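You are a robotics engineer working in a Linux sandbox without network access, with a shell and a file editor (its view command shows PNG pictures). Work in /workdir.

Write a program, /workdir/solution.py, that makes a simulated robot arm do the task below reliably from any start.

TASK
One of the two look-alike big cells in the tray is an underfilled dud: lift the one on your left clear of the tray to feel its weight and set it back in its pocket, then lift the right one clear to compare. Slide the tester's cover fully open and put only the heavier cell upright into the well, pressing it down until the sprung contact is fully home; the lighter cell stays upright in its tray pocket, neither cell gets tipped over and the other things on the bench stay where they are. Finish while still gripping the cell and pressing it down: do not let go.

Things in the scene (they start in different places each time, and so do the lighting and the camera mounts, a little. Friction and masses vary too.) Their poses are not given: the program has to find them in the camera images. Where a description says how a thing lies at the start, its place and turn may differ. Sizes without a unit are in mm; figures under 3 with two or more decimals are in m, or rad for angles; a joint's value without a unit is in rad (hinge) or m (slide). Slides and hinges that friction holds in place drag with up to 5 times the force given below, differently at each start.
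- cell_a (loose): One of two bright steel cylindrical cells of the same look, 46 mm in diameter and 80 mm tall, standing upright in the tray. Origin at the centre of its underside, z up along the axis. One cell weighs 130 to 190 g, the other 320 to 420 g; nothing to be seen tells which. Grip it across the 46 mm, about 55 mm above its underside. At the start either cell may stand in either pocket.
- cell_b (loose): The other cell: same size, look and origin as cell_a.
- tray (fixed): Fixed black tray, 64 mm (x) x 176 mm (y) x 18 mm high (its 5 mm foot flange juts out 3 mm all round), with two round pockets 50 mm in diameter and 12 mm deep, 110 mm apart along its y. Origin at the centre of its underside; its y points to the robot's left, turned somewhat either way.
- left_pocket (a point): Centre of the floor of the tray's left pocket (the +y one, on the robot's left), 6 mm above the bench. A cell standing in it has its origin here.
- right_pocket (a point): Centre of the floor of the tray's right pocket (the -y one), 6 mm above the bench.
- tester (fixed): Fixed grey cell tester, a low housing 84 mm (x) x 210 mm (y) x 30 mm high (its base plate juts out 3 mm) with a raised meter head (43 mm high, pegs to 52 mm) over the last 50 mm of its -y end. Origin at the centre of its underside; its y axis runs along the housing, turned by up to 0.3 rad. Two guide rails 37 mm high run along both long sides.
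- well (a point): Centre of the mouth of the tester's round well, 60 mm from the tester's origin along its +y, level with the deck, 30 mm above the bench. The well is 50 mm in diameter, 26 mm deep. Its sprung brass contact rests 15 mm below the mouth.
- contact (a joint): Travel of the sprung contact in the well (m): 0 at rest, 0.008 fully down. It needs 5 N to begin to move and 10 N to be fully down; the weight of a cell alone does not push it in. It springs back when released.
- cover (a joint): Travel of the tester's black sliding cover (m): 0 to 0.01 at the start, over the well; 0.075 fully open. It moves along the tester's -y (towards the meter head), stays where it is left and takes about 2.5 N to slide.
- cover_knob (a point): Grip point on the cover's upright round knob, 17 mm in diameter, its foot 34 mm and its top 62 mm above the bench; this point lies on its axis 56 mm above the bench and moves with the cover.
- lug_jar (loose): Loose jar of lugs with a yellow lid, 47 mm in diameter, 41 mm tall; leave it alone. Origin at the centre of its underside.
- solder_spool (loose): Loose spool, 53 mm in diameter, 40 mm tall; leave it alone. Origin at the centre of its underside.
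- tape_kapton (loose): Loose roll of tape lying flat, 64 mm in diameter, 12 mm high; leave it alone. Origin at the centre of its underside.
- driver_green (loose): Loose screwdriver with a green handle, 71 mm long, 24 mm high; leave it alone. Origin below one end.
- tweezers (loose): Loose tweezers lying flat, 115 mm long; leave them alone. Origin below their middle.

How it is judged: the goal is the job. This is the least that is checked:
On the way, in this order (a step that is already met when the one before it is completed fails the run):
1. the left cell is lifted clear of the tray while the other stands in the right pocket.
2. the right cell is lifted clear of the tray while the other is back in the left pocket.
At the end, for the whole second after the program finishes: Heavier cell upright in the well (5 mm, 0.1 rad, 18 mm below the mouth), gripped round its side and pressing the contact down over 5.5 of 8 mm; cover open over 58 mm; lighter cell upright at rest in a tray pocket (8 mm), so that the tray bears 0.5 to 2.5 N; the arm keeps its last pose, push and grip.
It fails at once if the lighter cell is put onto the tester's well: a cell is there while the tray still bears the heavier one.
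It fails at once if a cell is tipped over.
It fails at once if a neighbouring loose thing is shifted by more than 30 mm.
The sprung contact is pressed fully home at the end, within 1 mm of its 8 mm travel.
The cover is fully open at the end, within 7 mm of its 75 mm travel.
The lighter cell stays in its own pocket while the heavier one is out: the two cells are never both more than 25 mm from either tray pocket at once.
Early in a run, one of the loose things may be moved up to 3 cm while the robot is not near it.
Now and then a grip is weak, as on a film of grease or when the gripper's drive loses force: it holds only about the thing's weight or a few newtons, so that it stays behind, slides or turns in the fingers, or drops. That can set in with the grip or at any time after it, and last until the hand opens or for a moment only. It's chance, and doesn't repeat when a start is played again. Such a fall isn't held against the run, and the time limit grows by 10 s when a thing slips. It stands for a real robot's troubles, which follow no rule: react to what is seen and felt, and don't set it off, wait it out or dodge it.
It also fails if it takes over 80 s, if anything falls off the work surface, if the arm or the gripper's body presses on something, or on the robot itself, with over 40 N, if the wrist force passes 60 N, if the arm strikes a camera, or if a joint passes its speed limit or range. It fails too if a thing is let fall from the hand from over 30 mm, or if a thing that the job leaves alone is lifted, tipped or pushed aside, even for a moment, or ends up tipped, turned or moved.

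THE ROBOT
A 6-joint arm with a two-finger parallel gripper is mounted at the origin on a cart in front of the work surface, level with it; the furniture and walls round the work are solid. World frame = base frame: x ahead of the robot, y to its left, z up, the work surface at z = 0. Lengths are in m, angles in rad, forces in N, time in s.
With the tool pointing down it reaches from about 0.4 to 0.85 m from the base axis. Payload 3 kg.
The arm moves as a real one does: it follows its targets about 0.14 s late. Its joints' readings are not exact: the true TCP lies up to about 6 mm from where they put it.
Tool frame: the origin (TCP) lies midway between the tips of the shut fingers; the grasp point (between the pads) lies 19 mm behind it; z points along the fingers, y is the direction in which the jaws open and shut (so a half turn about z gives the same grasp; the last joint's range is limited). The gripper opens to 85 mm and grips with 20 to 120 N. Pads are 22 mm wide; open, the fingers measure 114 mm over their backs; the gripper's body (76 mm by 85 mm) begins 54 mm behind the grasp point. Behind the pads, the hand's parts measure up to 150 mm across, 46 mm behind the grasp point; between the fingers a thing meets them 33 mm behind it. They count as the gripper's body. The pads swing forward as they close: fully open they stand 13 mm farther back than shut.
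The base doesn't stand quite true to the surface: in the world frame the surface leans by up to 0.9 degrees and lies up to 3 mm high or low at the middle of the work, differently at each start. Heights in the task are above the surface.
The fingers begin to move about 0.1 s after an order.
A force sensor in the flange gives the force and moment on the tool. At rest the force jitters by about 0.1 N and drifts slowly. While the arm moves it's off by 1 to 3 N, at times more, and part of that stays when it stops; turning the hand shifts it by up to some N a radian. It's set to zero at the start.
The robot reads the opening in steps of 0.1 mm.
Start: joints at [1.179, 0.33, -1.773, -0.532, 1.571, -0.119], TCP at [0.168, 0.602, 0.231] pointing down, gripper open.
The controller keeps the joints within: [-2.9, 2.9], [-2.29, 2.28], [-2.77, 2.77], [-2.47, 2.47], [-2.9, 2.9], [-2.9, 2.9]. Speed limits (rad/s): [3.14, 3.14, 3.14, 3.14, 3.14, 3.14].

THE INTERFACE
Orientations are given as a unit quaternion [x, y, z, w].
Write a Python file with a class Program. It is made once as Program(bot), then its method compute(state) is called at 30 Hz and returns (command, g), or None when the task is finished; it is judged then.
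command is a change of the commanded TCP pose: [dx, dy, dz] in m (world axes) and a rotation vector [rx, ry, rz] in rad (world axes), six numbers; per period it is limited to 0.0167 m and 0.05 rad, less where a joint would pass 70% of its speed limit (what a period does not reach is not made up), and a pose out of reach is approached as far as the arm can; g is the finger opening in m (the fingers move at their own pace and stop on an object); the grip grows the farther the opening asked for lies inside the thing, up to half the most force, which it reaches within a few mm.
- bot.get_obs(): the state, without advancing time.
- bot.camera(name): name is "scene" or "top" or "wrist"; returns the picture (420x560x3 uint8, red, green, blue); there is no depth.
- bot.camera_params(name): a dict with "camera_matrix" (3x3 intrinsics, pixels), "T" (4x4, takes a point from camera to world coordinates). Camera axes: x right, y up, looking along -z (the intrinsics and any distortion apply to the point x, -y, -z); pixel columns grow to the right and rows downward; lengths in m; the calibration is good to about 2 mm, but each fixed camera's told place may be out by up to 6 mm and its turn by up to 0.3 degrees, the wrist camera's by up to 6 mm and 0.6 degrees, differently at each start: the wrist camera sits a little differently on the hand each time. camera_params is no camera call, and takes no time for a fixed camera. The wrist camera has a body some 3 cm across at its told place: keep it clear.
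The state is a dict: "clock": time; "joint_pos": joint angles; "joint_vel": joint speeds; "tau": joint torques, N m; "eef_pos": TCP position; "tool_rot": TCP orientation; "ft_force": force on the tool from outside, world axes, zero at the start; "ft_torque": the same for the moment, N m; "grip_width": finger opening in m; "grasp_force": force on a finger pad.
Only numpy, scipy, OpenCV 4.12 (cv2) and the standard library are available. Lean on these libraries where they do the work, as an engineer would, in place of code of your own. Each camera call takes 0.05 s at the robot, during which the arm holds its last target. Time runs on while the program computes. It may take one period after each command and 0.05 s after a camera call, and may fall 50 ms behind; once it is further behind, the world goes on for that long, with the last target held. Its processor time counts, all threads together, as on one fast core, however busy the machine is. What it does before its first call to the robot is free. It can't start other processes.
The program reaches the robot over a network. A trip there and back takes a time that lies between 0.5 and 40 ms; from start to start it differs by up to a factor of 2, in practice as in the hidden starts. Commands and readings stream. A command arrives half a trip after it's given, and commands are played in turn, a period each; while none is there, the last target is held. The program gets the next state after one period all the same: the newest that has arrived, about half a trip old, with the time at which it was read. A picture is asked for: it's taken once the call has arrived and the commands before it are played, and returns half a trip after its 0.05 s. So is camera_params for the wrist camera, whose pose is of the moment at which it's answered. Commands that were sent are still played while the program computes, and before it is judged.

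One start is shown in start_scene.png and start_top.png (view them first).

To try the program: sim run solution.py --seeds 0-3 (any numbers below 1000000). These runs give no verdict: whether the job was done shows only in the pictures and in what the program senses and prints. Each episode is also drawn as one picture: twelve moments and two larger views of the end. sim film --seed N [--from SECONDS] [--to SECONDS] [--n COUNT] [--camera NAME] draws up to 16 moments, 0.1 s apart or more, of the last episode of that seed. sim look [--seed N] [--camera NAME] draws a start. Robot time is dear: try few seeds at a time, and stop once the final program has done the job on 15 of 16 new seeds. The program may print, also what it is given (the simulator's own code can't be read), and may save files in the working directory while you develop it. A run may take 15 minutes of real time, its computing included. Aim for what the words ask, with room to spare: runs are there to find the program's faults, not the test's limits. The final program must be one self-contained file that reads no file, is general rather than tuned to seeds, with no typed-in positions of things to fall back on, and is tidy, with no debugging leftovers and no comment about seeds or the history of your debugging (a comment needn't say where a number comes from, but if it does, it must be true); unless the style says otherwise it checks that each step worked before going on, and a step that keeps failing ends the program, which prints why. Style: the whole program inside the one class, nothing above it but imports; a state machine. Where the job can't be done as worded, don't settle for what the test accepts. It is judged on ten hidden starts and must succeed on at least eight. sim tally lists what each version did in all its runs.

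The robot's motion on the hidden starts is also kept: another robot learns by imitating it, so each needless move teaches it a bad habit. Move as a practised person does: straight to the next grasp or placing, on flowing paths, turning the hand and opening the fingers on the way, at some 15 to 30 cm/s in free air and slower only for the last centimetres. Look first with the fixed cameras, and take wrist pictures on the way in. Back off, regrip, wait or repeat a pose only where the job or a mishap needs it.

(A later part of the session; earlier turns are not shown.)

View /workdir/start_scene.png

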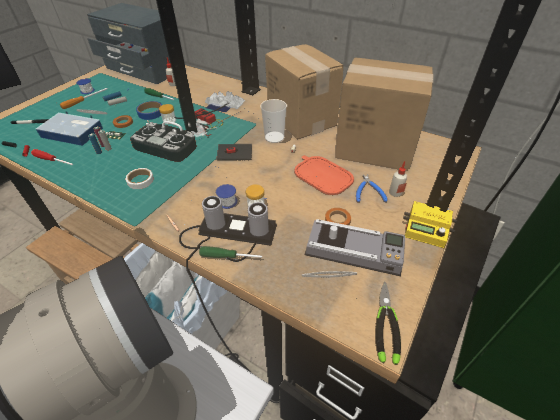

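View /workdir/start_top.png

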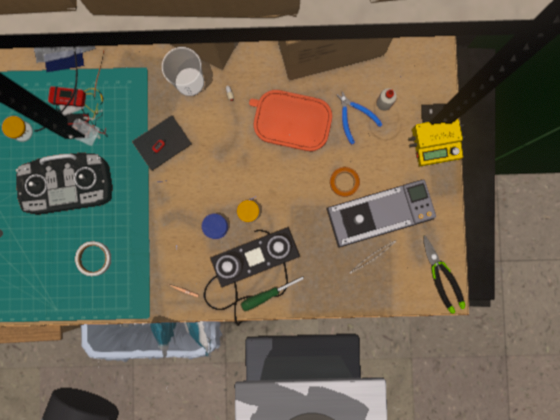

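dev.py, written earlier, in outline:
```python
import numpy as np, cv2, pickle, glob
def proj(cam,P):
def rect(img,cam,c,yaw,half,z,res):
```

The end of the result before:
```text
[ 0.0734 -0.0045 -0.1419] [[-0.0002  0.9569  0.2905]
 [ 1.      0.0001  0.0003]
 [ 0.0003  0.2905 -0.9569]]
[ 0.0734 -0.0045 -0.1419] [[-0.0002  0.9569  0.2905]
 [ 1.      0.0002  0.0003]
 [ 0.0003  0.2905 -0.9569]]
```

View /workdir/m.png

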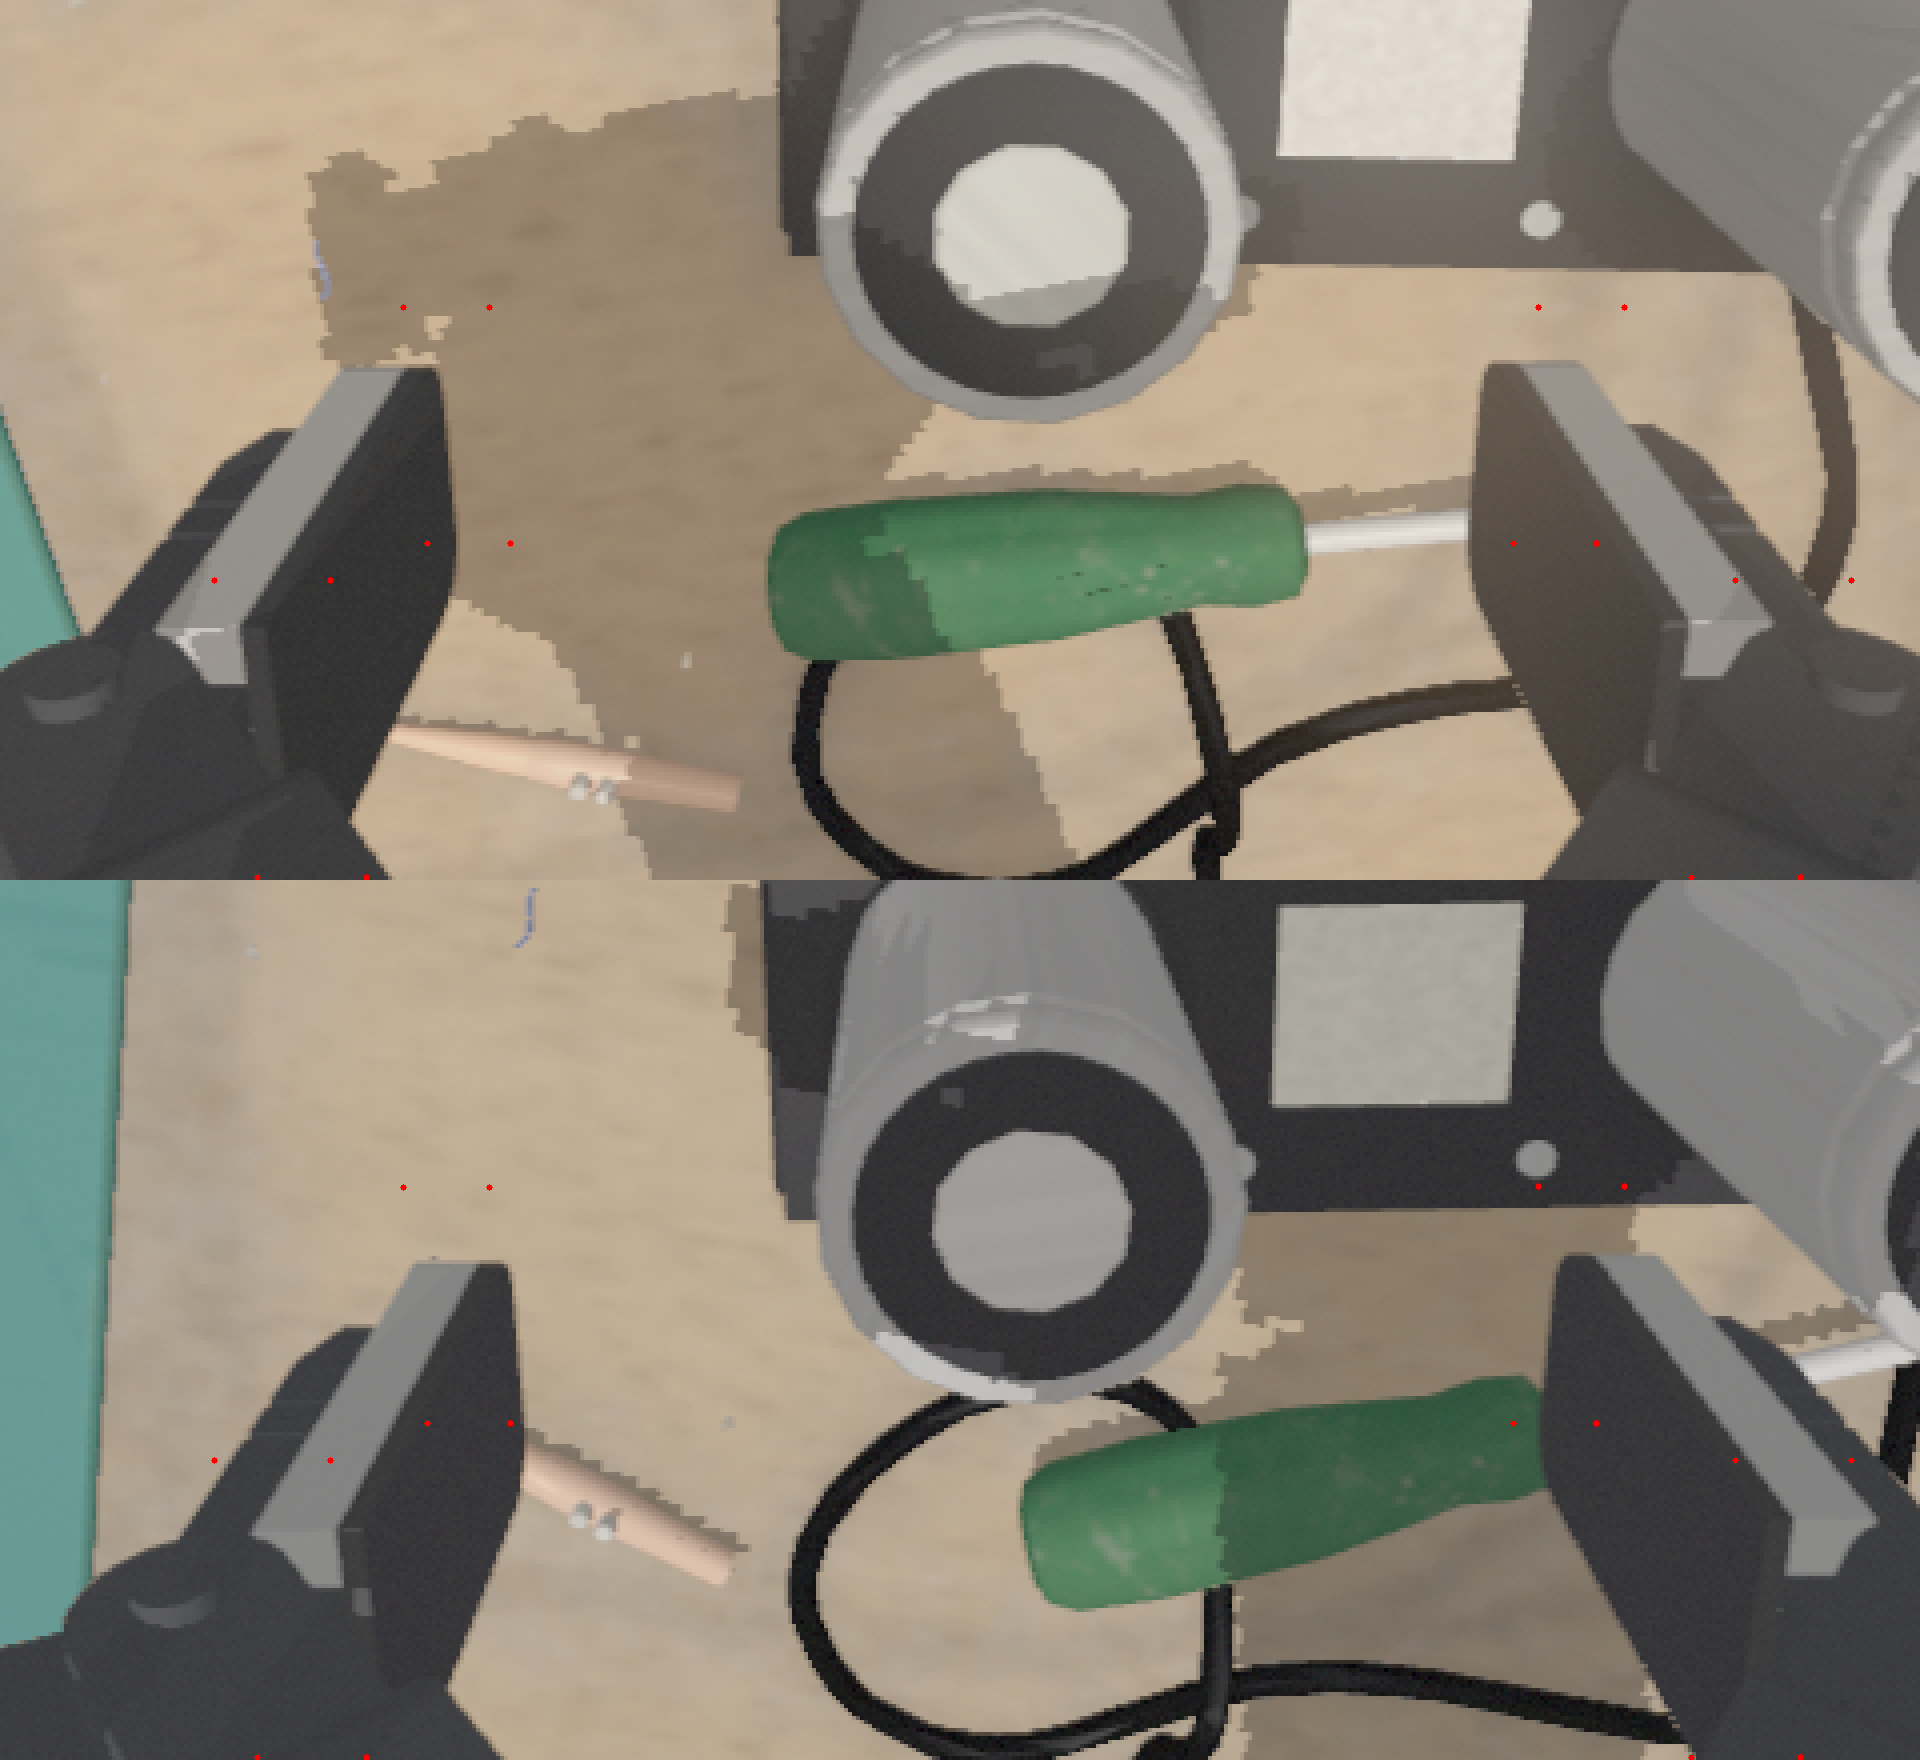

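```bash
cd /workdir; mkdir -p looks; for s in $(seq 0 39); do for c in top wrist; do f=$(sim look --seed $s --camera $c | awk '{print $2}'); mv $f looks/${c}_$s.png; done; done; python3 -c "
import cv2,numpy as np
r=np.vstack([np.hstack([cv2.imread(f'looks/top_{5*i+j}.png')[130:310,130:490] for j in range(5)]) for i in range(8)])
cv2.imwrite('m.png',r)
r=np.vstack([np.hstack([cv2.imread(f'looks/wrist_{4*i+j}.png')[250:,50:510] for j in range(4)]) for i in range(8)])
cv2.imwrite('m2.png',r)"
```

View /workdir/m.png

View /workdir/m2.png

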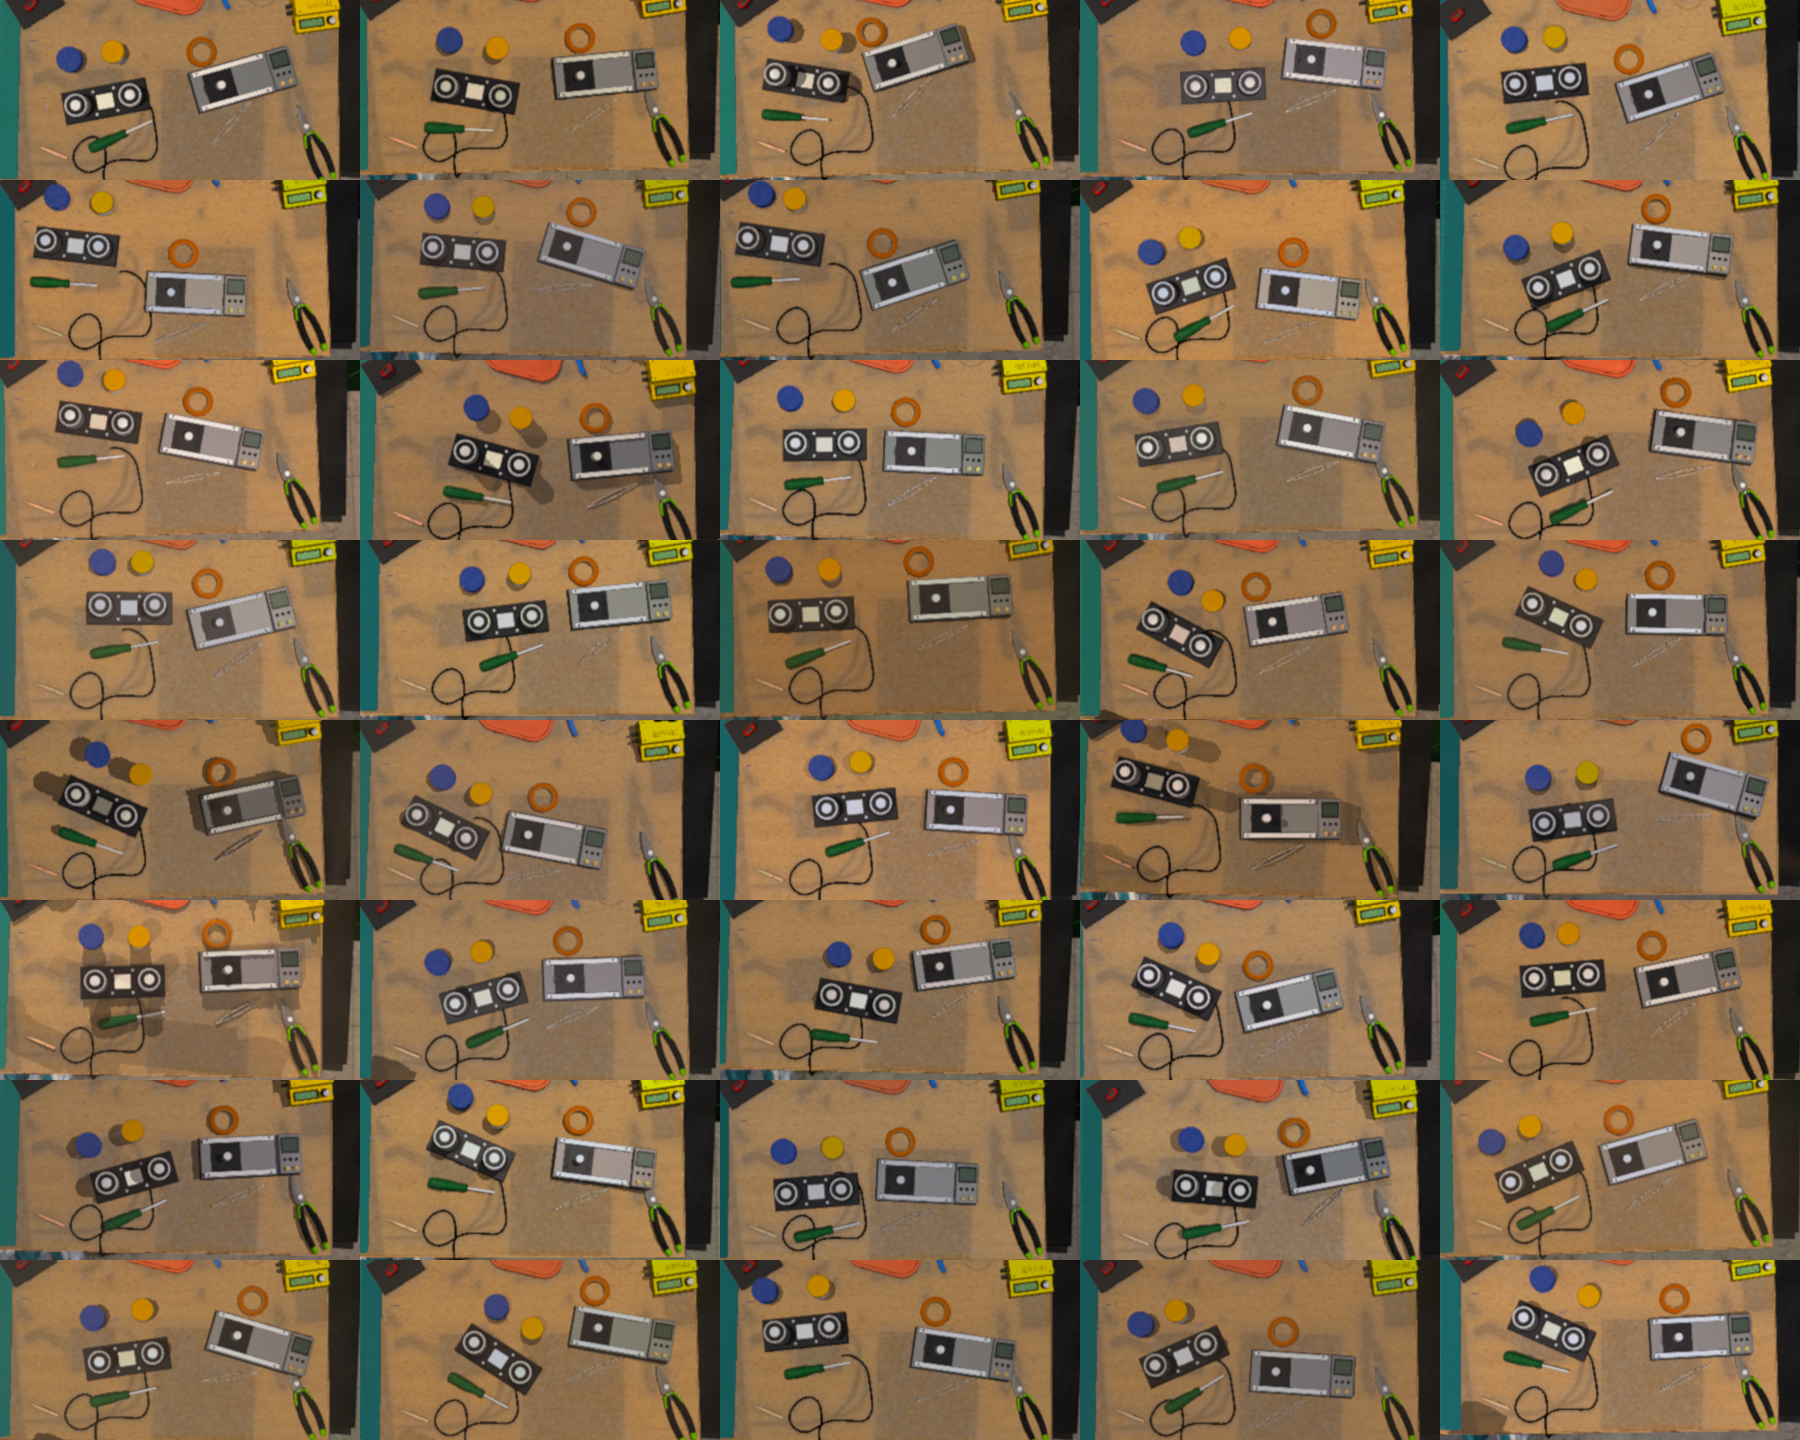

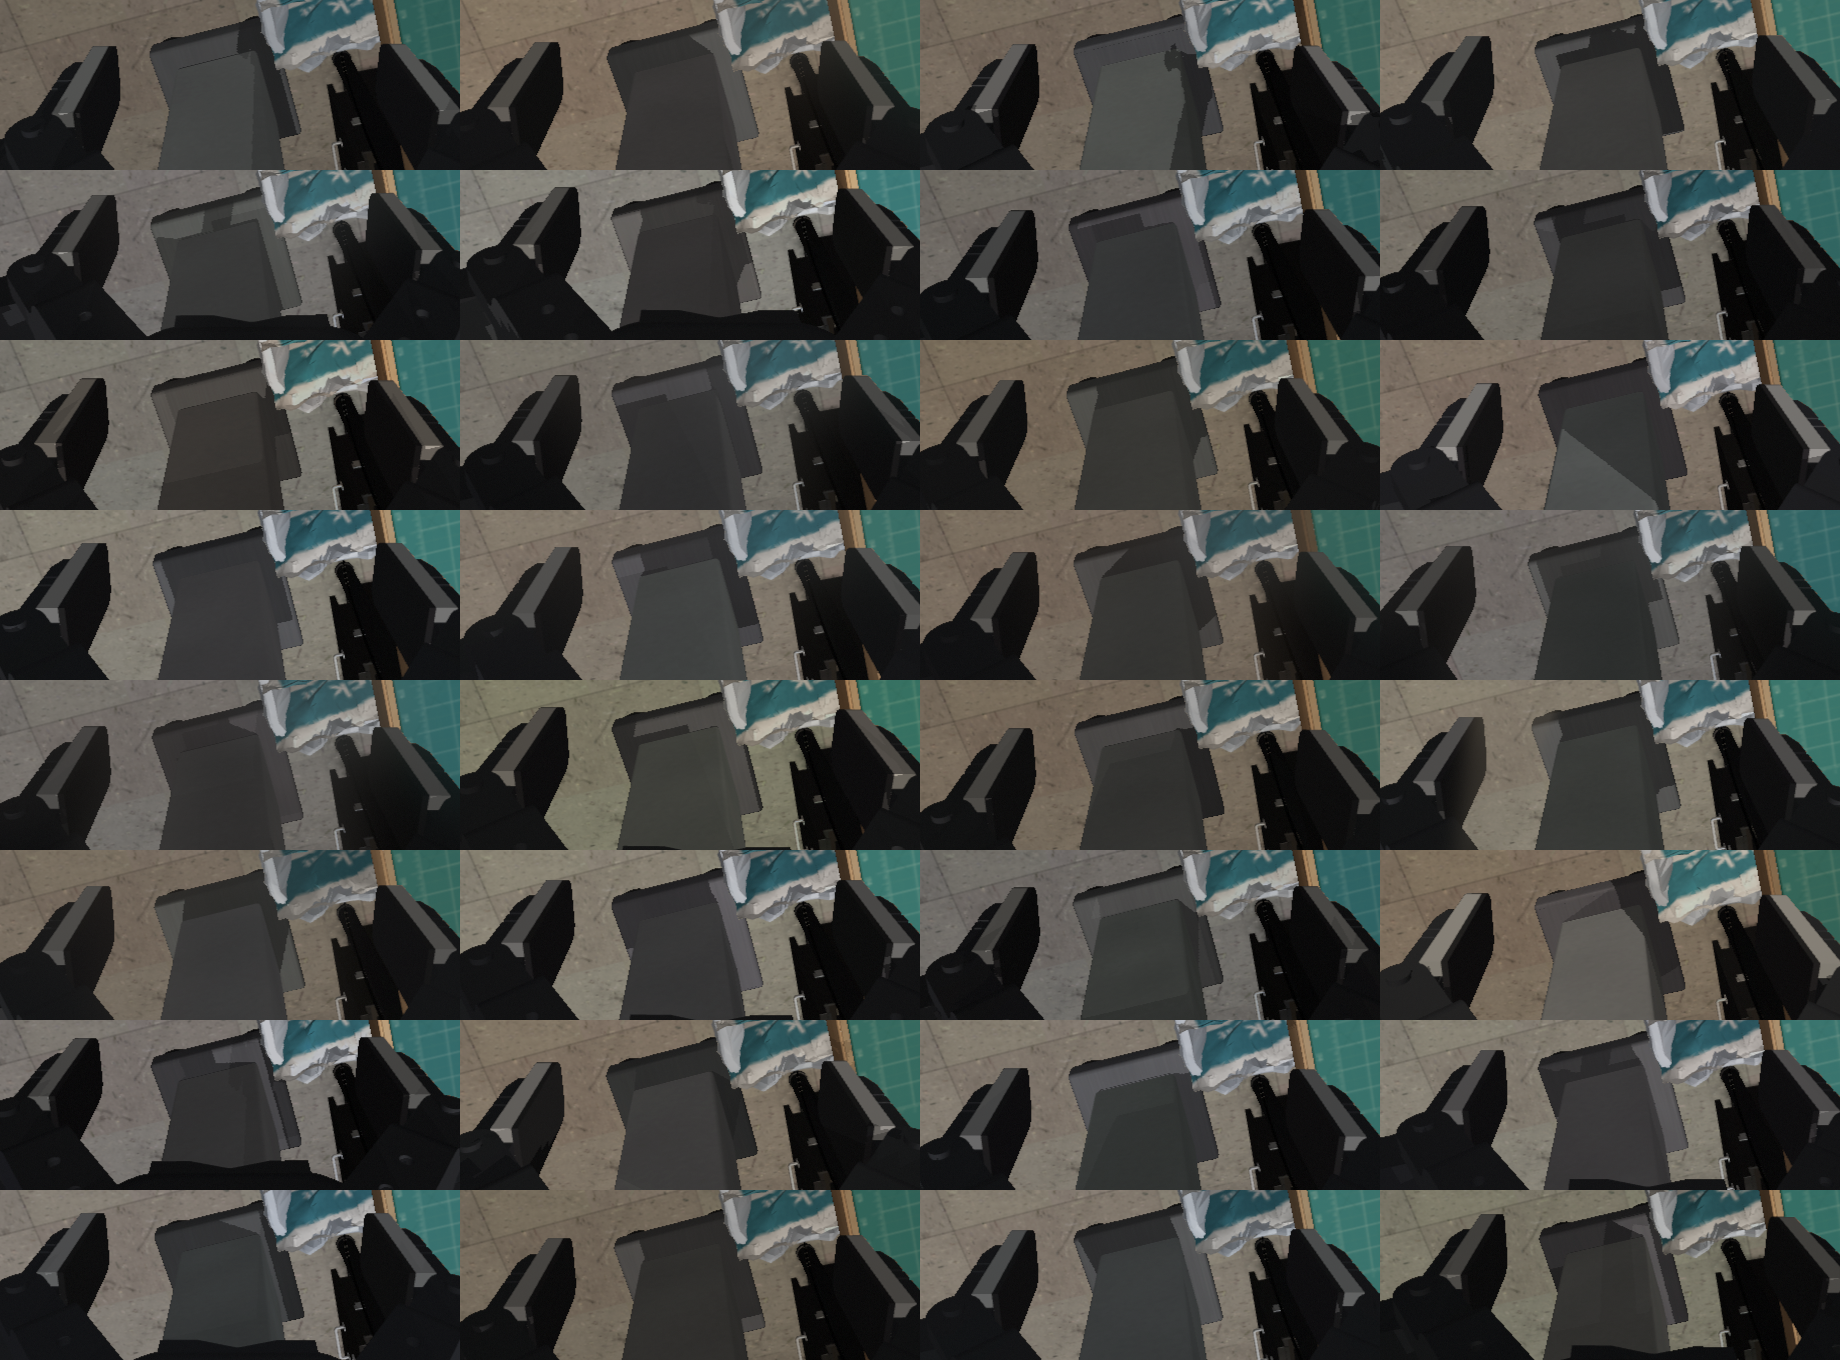

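```bash
cd /workdir; cat > t6.py <<'E'
from dev import *
from scipy.spatial.transform import Rotation as R
from scipy.optimize import least_squares
D=[pickle.load(open(f,'rb')) for f in sorted(glob.glob('data/p1_*'))]
tag,im,cam,st=D[0][1][0];M=R.from_quat(st['tool_rot']).as_matrix();K=cam['camera_matrix']
T0=np.eye(4);T0[:3,:3]=M.T@cam['T'][:3,:3];T0[:3,3]=M.T@(cam['T'][:3,3]-st['eef_pos'])
def P(T,X): return proj({'T':T,'camera_matrix':K},X)
def mount(p):
    T=T0.copy();T[:3,3]+=p[:3];T[:3,:3]=R.from_rotvec(p[3:]).as_matrix()@T0[:3,:3];return T
def model(g):
    zt,y0,y1,x1,y2=g;A=[];N=[];I=[]
    E=[((-.007,y0,zt),(.007,y0,zt),(0,-1,0)),((.011,y0+.001,zt),(.011,y0+.0035,zt),(0,0,1)),
       ((-.011,y0,zt-.006),(-.011,y0,zt-.028),(0,-1,0)),((x1,y1,zt-.003),(x1,y1,zt-.034),(0,1,0)),((x1,y2,zt-.016),(x1,y2,zt-.033),(0,-1,0))]
    for s in (-1,1):
        for i,(a,b,n) in enumerate(E):
            X=np.linspace(a,b,12)*[1,s,1];A.append(X);N.append(np.tile(np.array(n)*[1,s,1],(12,1)));I+=[i]*12
    return np.vstack(A),np.vstack(N),np.array(I),None
def normals(T,X,N):
    u=P(T,X);t=np.gradient(u.reshape(-1,12,2),axis=1).reshape(-1,2);n=t[:,::-1]*[1,-1];n/=np.linalg.norm(n,axis=1)[:,None]
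    return u,n*np.sign(((P(T,X+N*1e-4)-u)*n).sum(1))[:,None]
def edges(gray,u,n,reach):
    s=np.arange(-reach-1,reach+1.01,.25);pr=cv2.remap(gray,(u[:,None]+s[None,:,None]*n[:,None]).astype(np.float32),None,cv2.INTER_LINEAR)
    d=pr[:,8:]-pr[:,:-8];k=d.argmax(1);return u+s[4:-4][k][:,None]*n,d.max(1)
def fit(im,g):
    gray=cv2.GaussianBlur(im.mean(2).astype(np.float32),(0,0),.6);X,N,I,_=model(g);u,n=normals(T0,X,N)
    lg=np.log(gray+10);sh=np.stack(np.meshgrid(np.arange(-36,37,1.5),np.arange(-36,37,1.5)),-1).reshape(-1,1,2)
    tg=[]
    for h in (slice(0,60),slice(60,120)):
        f=lambda o:cv2.remap(lg,(u[h]+sh+o*n[h]).astype(np.float32),None,cv2.INTER_LINEAR,borderMode=cv2.BORDER_REPLICATE)
        sc=(f(2)-f(-2)).clip(-.5,.5).mean(1);tg.append(u[h]+sh[sc.argmax()])
    e=np.vstack(tg);p=np.zeros(6);ok=np.ones(120,bool)
    for reach in (4,3,2,0):
        r=least_squares(lambda p:np.r_[((P(mount(p),X)-e)*n).sum(1)[ok],p[:3]/.004,p[3:]/.005*2],p,loss='soft_l1',f_scale=.5,x_scale=.003);p=r.x
        u,n=normals(mount(p),X,N)
        if reach: e,st=edges(gray,u,n,reach);ok=st>6
    return p,((e-u)*n).sum(1),ok,e,n,I
ims=[cv2.imread(f'looks/wrist_{i}.png') for i in range(40)]+[p[1] for _,ps in D for p in ps[2:5]]
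g=np.array([-.013,.0425,.0452,.011,.0502])
for it in range(4):
    F=[fit(im,g) for im in ims];ps=np.array([f[0] for f in F])
    I=F[0][5];print(g*1e3,'mean',ps[:40].mean(0)*1e3,'sd',ps[:40].std(0)*1e3,[round(np.median([np.median(f[1][I==i]) for f in F]),2) for i in range(5)])
    def res(h):
        X=model([g[0],g[1],*h])[0]
        return np.concatenate([((P(mount(f[0]),X)-f[3])*f[4]).sum(1)[f[2]] for f in F])
    g[2:]=least_squares(res,g[2:],loss='soft_l1',f_scale=.3,x_scale=.001).x
for f in F: print((f[0]*1e3).round(1),(f[2]&(abs(f[1])<.8)).sum())
o=[]
for k in (0,1,2,19,40,43):
    big=cv2.resize(((ims[k]/255.)**.6*255).astype(np.uint8),None,fx=2,fy=2)
    for u in P(mount(F[k][0]),model(g)[0]): cv2.circle(big,tuple(((u+.5)*2).astype(int)),1,(0,0,255),-1)
    o.append(big[520:,100:1050])
cv2.imwrite('m.png',np.vstack([np.hstack(o[i:i+2]) for i in (0,2,4)]))
E
python3 t6.py
```

View /workdir/m.png

```text
[-13.   42.5  45.2  11.   50.2] mean [ 2.0051 -0.169   1.093  -2.5503  4.4154 -1.5293] sd [2.8408 2.3555 2.4643 3.1405 3.4035 4.0205] [np.float64(0.47), np.float64(-0.25), np.float64(-1.12), np.float64(-0.24), np.float64(-0.25)]
[-13.      42.5     44.8919  11.339   50.0221] mean [ 2.1827 -0.1295  1.2234 -2.2885  2.8604 -1.5679] sd [2.7973 2.3278 2.5126 3.1278 2.7544 3.9848] [np.float64(0.48), np.float64(-0.25), np.float64(-1.12), np.float64(0.0), np.float64(-0.01)]
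[-13.      42.5     44.7221  11.5934  49.8439] mean [ 2.2381 -0.1013  1.2191 -2.1429  2.5239 -1.5688] sd [2.7622 2.3074 2.5121 3.0707 2.4338 4.0026] [np.float64(0.47), np.float64(-0.25), np.float64(-1.15), np.float64(0.01), np.float64(-0.01)]
[-13.      42.5     44.5664  11.8327  49.672 ] mean [ 2.2559 -0.0663  1.1969 -1.968   2.4776 -1.5506] sd [2.7294 2.2674 2.4994 2.9582 2.4197 4.0109] [np.float64(0.44), np.float64(-0.24), np.float64(-1.12), np.float64(0.02), np.float64(-0.01)]
[ 4.8 -2.6  2.6 -9.2  2.4  4.2] 83
[ 3.8  4.2  1.7 -2.5  3.6  3.7] 87
[ 6.1 -1.1  0.2  1.4  1.9 -7.1] 81
[ 0.9 -0.6  3.1 -4.8  5.1  1. ] 88
[ 0.3 -0.1 -4.1 -4.2  4.3  4.9] 88
[-2.3 -1.6 -2.1 -0.2  0.5 -3.9] 94
[ 1.4 -2.2  4.9 -3.7  4.1  0.5] 85
[ 1.1  1.7  1.8 -1.8  7.1  1.2] 85
[ 3.   1.8  1.9  1.   2.3 -7.5] 87
[ 1.9 -2.4  2.2 -0.5  0.1 -0.9] 91
[ 5.2  3.7 -2.1 -5.2  1.5  4.7] 85
[ 6.4 -1.6 -1.2  2.5  1.6 -5.6] 86
[-0.5  0.1  4.3 -4.4  3.5  0.1] 86
[ 2.  -2.7  3.3  1.   0.4 -0.8] 86
[ 4.4 -1.8  1.8 -3.9  0.7 -0.5] 85
[-0.4  5.3  4.1 -0.7 10.8 -1. ] 83
[ 4.4  0.7  3.9  0.1  4.1 -5.4] 82
[-1.9  0.6  4.4  1.1  1.8 -9. ] 84
[ 5.1 -1.2  4.9 -0.3  1.2 -5.4] 82
[ 3.5  3.   0.7  0.1  0.1 -3.8] 87
[ 0.5 -0.8  2.6 -5.9  8.5  0.6] 89
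[-0.4  0.1  2.2  0.8  3.1 -0.6] 83
[ 4.1 -0.7 -1.2 -1.8  0.8  1.4] 86
[ 2.2 -0.9  5.1  0.4  7.1 -7. ] 84
[-2.7  4.  -1.3 -5.   0.7  0.4] 90
[ 4.4  2.9  1.5 -6.9  0.8 -0.9] 88
[ 6.1  0.6  2.7 -1.5  2.2 -5.9] 80
[ 1.6 -3.1 -1.3  0.4  0.7  1.9] 88
[-0.6  2.8 -1.6  0.7  0.3 -0.9] 90
[ 4.8 -0.3  3.7 -3.5  2.8  7.5] 81
[ 5.4 -0.8 -1.4 -5.9  0.4 -0. ] 83
[-1.5 -4.2  1.2  2.7  1.7 -6.3] 91
[ 1.1 -0.2  3.2 -3.   1.8 -9.1] 86
[-3.6 -0.5 -0.5 -1.8  1.2 -4.3] 94
[ 5.2  2.8  1.8  1.8  2.7 -0.3] 81
[ 5.5 -2.  -3.1 -8.3  1.7  1.2] 83
[ 1.5 -2.6 -2.2 -4.1 -0.1  0.9] 90
[ 3.7  1.3 -3.2  0.3 -0.  -5.3] 92
[ 4.5 -1.4  2.5 -0.3  1.7 -5.4] 88
[-0.9 -2.9  0.5 -3.6  3.8  0.9] 86
[ 4.3  4.1  1.1 -1.9  1.4  2.6] 91
[ 4.1  3.9  0.8 -3.3  3.3  1.6] 95
[ 4.   4.1  0.9 -2.1  3.8  2.9] 90
[  4.9  -2.9   1.8 -10.3   3.1   2.9] 89
[  4.9  -2.9   1.7 -10.6   3.5   2.5] 87
[ 5.  -2.8  1.8 -9.8  3.1  3. ] 94
```

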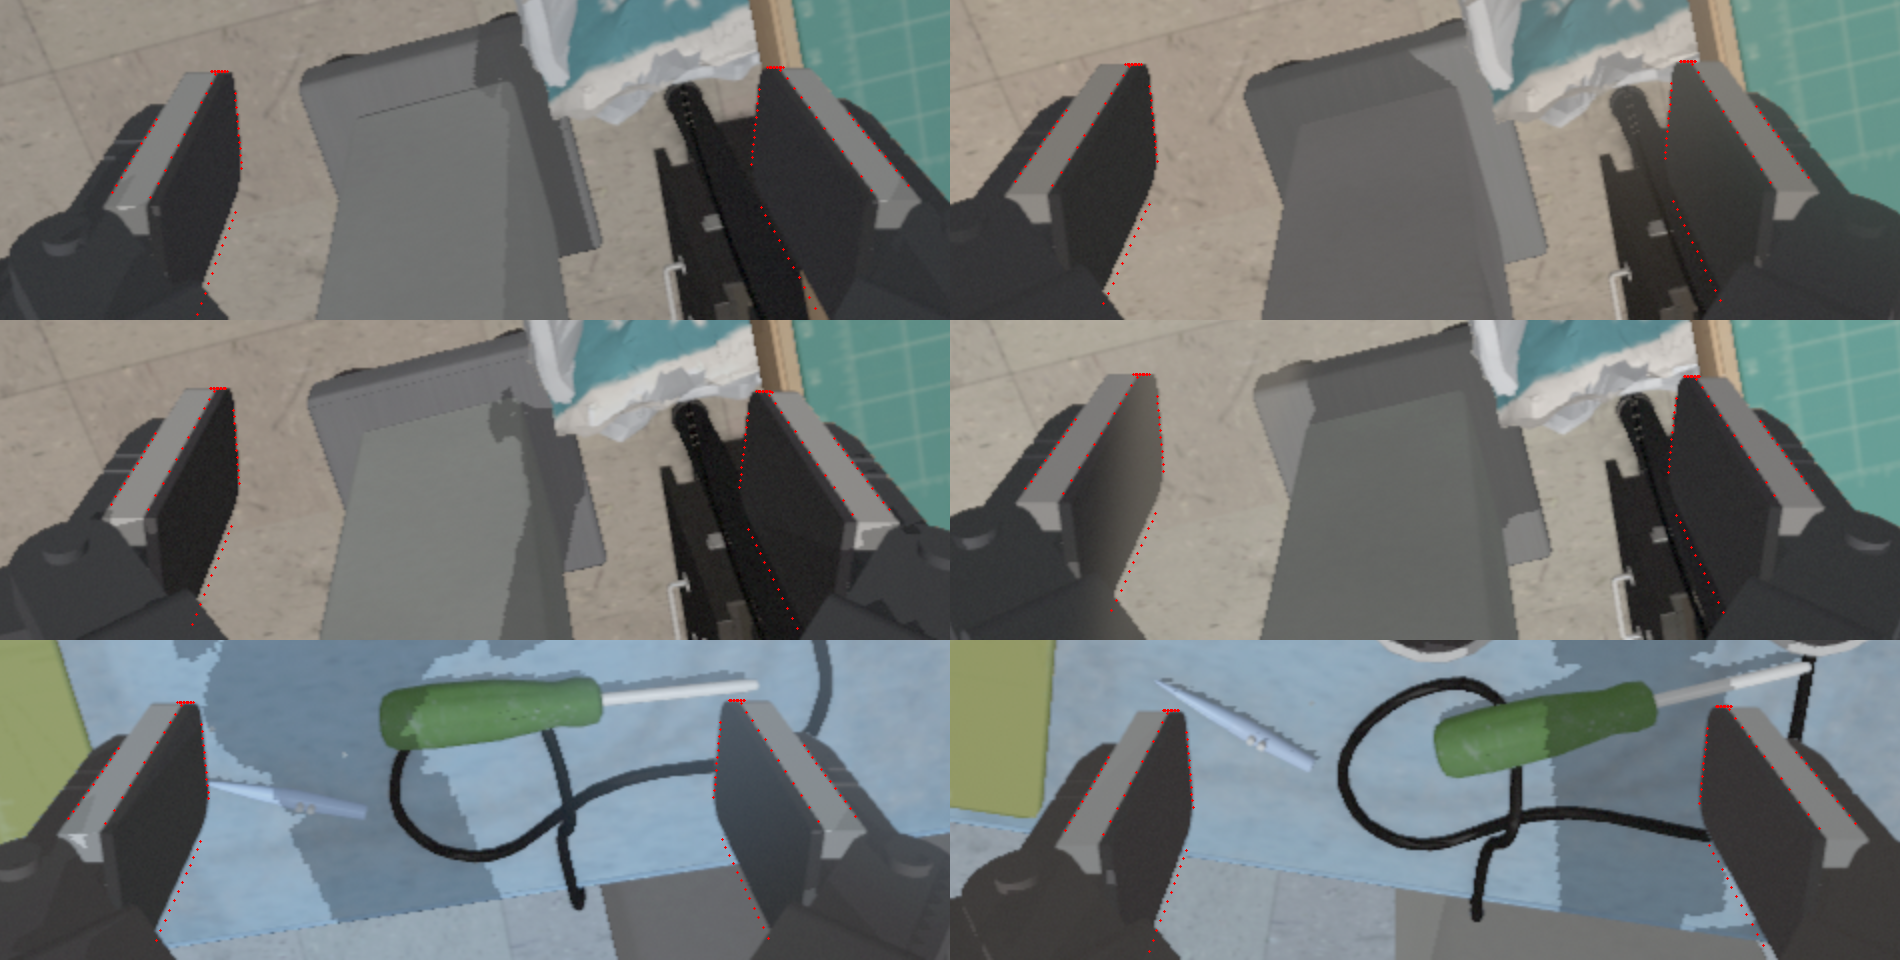

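```bash
cd /workdir; python3 - <<'E'
s=open('t6.py').read()
s=s[:s.index('g=np.array([-.013')]
s=s.replace("zt,y0,y1,x1,y2=g;","zt,y0,y1,x1,y2,x3,y3,dy=g;").replace("((.011,y0+.001,zt),(.011,y0+.0035,zt)","((x1,y0+.001,zt),(x1,y0+.0035,zt)").replace("((-.011,y0,zt-.006),(-.011,y0,zt-.028)","((x3,y3,zt-.004),(x3,y3+dy,zt-.021)")
open('t6b.py','w').write(s)
E
cat > t7.py <<'E'
from t6b import *
from scipy.sparse import lil_matrix
g0=np.array([-.013,.0425,.0452,.011,.0502,-.011,.0428,0]);g=g0.copy()
for it in range(3):
    F=[fit(im,g) for im in ims];ps=np.array([f[0] for f in F]);I=F[0][5]
    print(g*1e3,'mean',ps[:40].mean(0)*1e3,'sd',ps[:40].std(0)*1e3,[round(np.median([np.median(f[1][I==i]) for f in F]),2) for i in range(5)],np.mean([(f[2]&(abs(f[1])<.8)).sum() for f in F]))
    def res(h):
        X=model(h[:8])[0];Q=h[8:].reshape(-1,6)
        return np.concatenate([np.r_[((P(mount(p),X)-f[3])*f[4]).sum(1)[f[2]&(abs(f[1])<1.5)],p[:3]/.003,p[3:]/.004] for f,p in zip(F,Q)]+[(h[:8]-g0)/.002,Q[:40].mean(0)/.0001])
    g=least_squares(res,np.r_[g,ps.ravel()],loss='soft_l1',f_scale=1,x_scale=.001,max_nfev=8).x[:8]
print(g)
for i in (1,40,41,42,0,43,44,45): print((F[i][0]*1e3).round(1),(F[i][2]&(abs(F[i][1])<.8)).sum())
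E
python3 t7.py
```

```text
[-13.   42.5  45.2  11.   50.2 -11.   42.8   0. ] mean [ 2.0936 -0.2659  1.1836 -3.0422  3.5327 -2.1149] sd [2.8298 2.3404 2.4981 3.3217 2.9854 3.9082] [np.float64(0.49), np.float64(-0.26), np.float64(-0.5), np.float64(-0.24), np.float64(-0.26)] 85.8695652173913
[-15.594   41.9373  44.7707   9.5146  49.8969 -11.7468  42.7463  -0.0777] mean [ 0.4414 -0.1586  0.0368 -2.949   0.4329 -1.263 ] sd [2.7183 2.3698 2.5139 3.6321 1.1781 3.9261] [np.float64(0.03), np.float64(-0.02), np.float64(-0.09), np.float64(0.0), np.float64(-0.01)] 103.56521739130434
[-15.0092  42.1239  44.9874   8.7028  50.1612 -13.0429  43.1301   0.0161] mean [-0.0183 -0.1476  0.0254 -2.8406  0.1871 -0.9545] sd [2.7273 2.3789 2.5212 3.7183 1.0198 3.848 ] [np.float64(0.01), np.float64(-0.01), np.float64(0.01), np.float64(0.01), np.float64(0.0)] 104.3913043478261
[-0.0148  0.0422  0.0451  0.0085  0.0503 -0.013   0.0431  0.    ]
[ 1.6  4.3  0.5 -2.   0.8  4.4] 105
[ 1.9  4.1 -0.3 -2.6  0.4  2.6] 118
[ 1.9  4.  -0.3 -2.8  0.3  2.3] 119
[ 1.9  4.  -0.3 -3.4  0.4  2.6] 117
[  2.5  -3.    1.4 -12.2   0.4   3.8] 102
[  2.7  -3.4   0.5 -13.2   0.5   1.3] 115
[  2.7  -3.4   0.6 -13.3   0.7   1. ] 117
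[  2.8  -3.3   0.6 -12.6   0.3   1.7] 120
```

```bash
cd /workdir; cat > t8.py <<'E'
from t6b import *
g=np.array([-.0133,.0422,.0451,.0108,.0503,-.0108,.0431,0])
from scipy.ndimage import center_of_mass
o=[]
for log,pics in D:
    p=fit(pics[2][1],g)[0];print(p*1e3)
    def camof(st):
        H=np.eye(4);H[:3,:3]=R.from_quat(st['tool_rot']).as_matrix();H[:3,3]=st['eef_pos'];return {'T':H@mount(p),'camera_matrix':K}
    def ray(c,u):
        d=c['T'][:3,:3]@(np.linalg.solve(K,[*u,1])*[1,-1,-1]);return c['T'][:3,3],d/np.linalg.norm(d)
    yaw=lambda st:np.arctan2(*R.from_quat(st['tool_rot']).as_matrix()[1::-1,0])
    for k in (2,3):
        _,im,_,st=pics[k];o.append(rect(im,camof(st),st['eef_pos'],yaw(st),(.04,.04),.086,.0002))
    for k in (4,5):
        _,im,_,st=pics[k];o.append(rect(im,camof(st),st['eef_pos'][:2]-.05*np.array([-np.sin(yaw(st)),np.cos(yaw(st))]),yaw(st),(.06,.12),.037,.0003))
cv2.imwrite('m.png',np.vstack([np.hstack([o[0],o[2]]),np.hstack([o[1],o[3]]),np.hstack([o[4],o[6]]),np.hstack([o[5],o[7]])])[...,::-1])
E
python3 t8.py
```

View /workdir/m.png

```text
[ 4.1745  4.0296  1.2065 -2.6107  0.0054  2.3933]
[  5.0056  -3.5121   2.0829 -13.695    0.1935   0.7827]
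```

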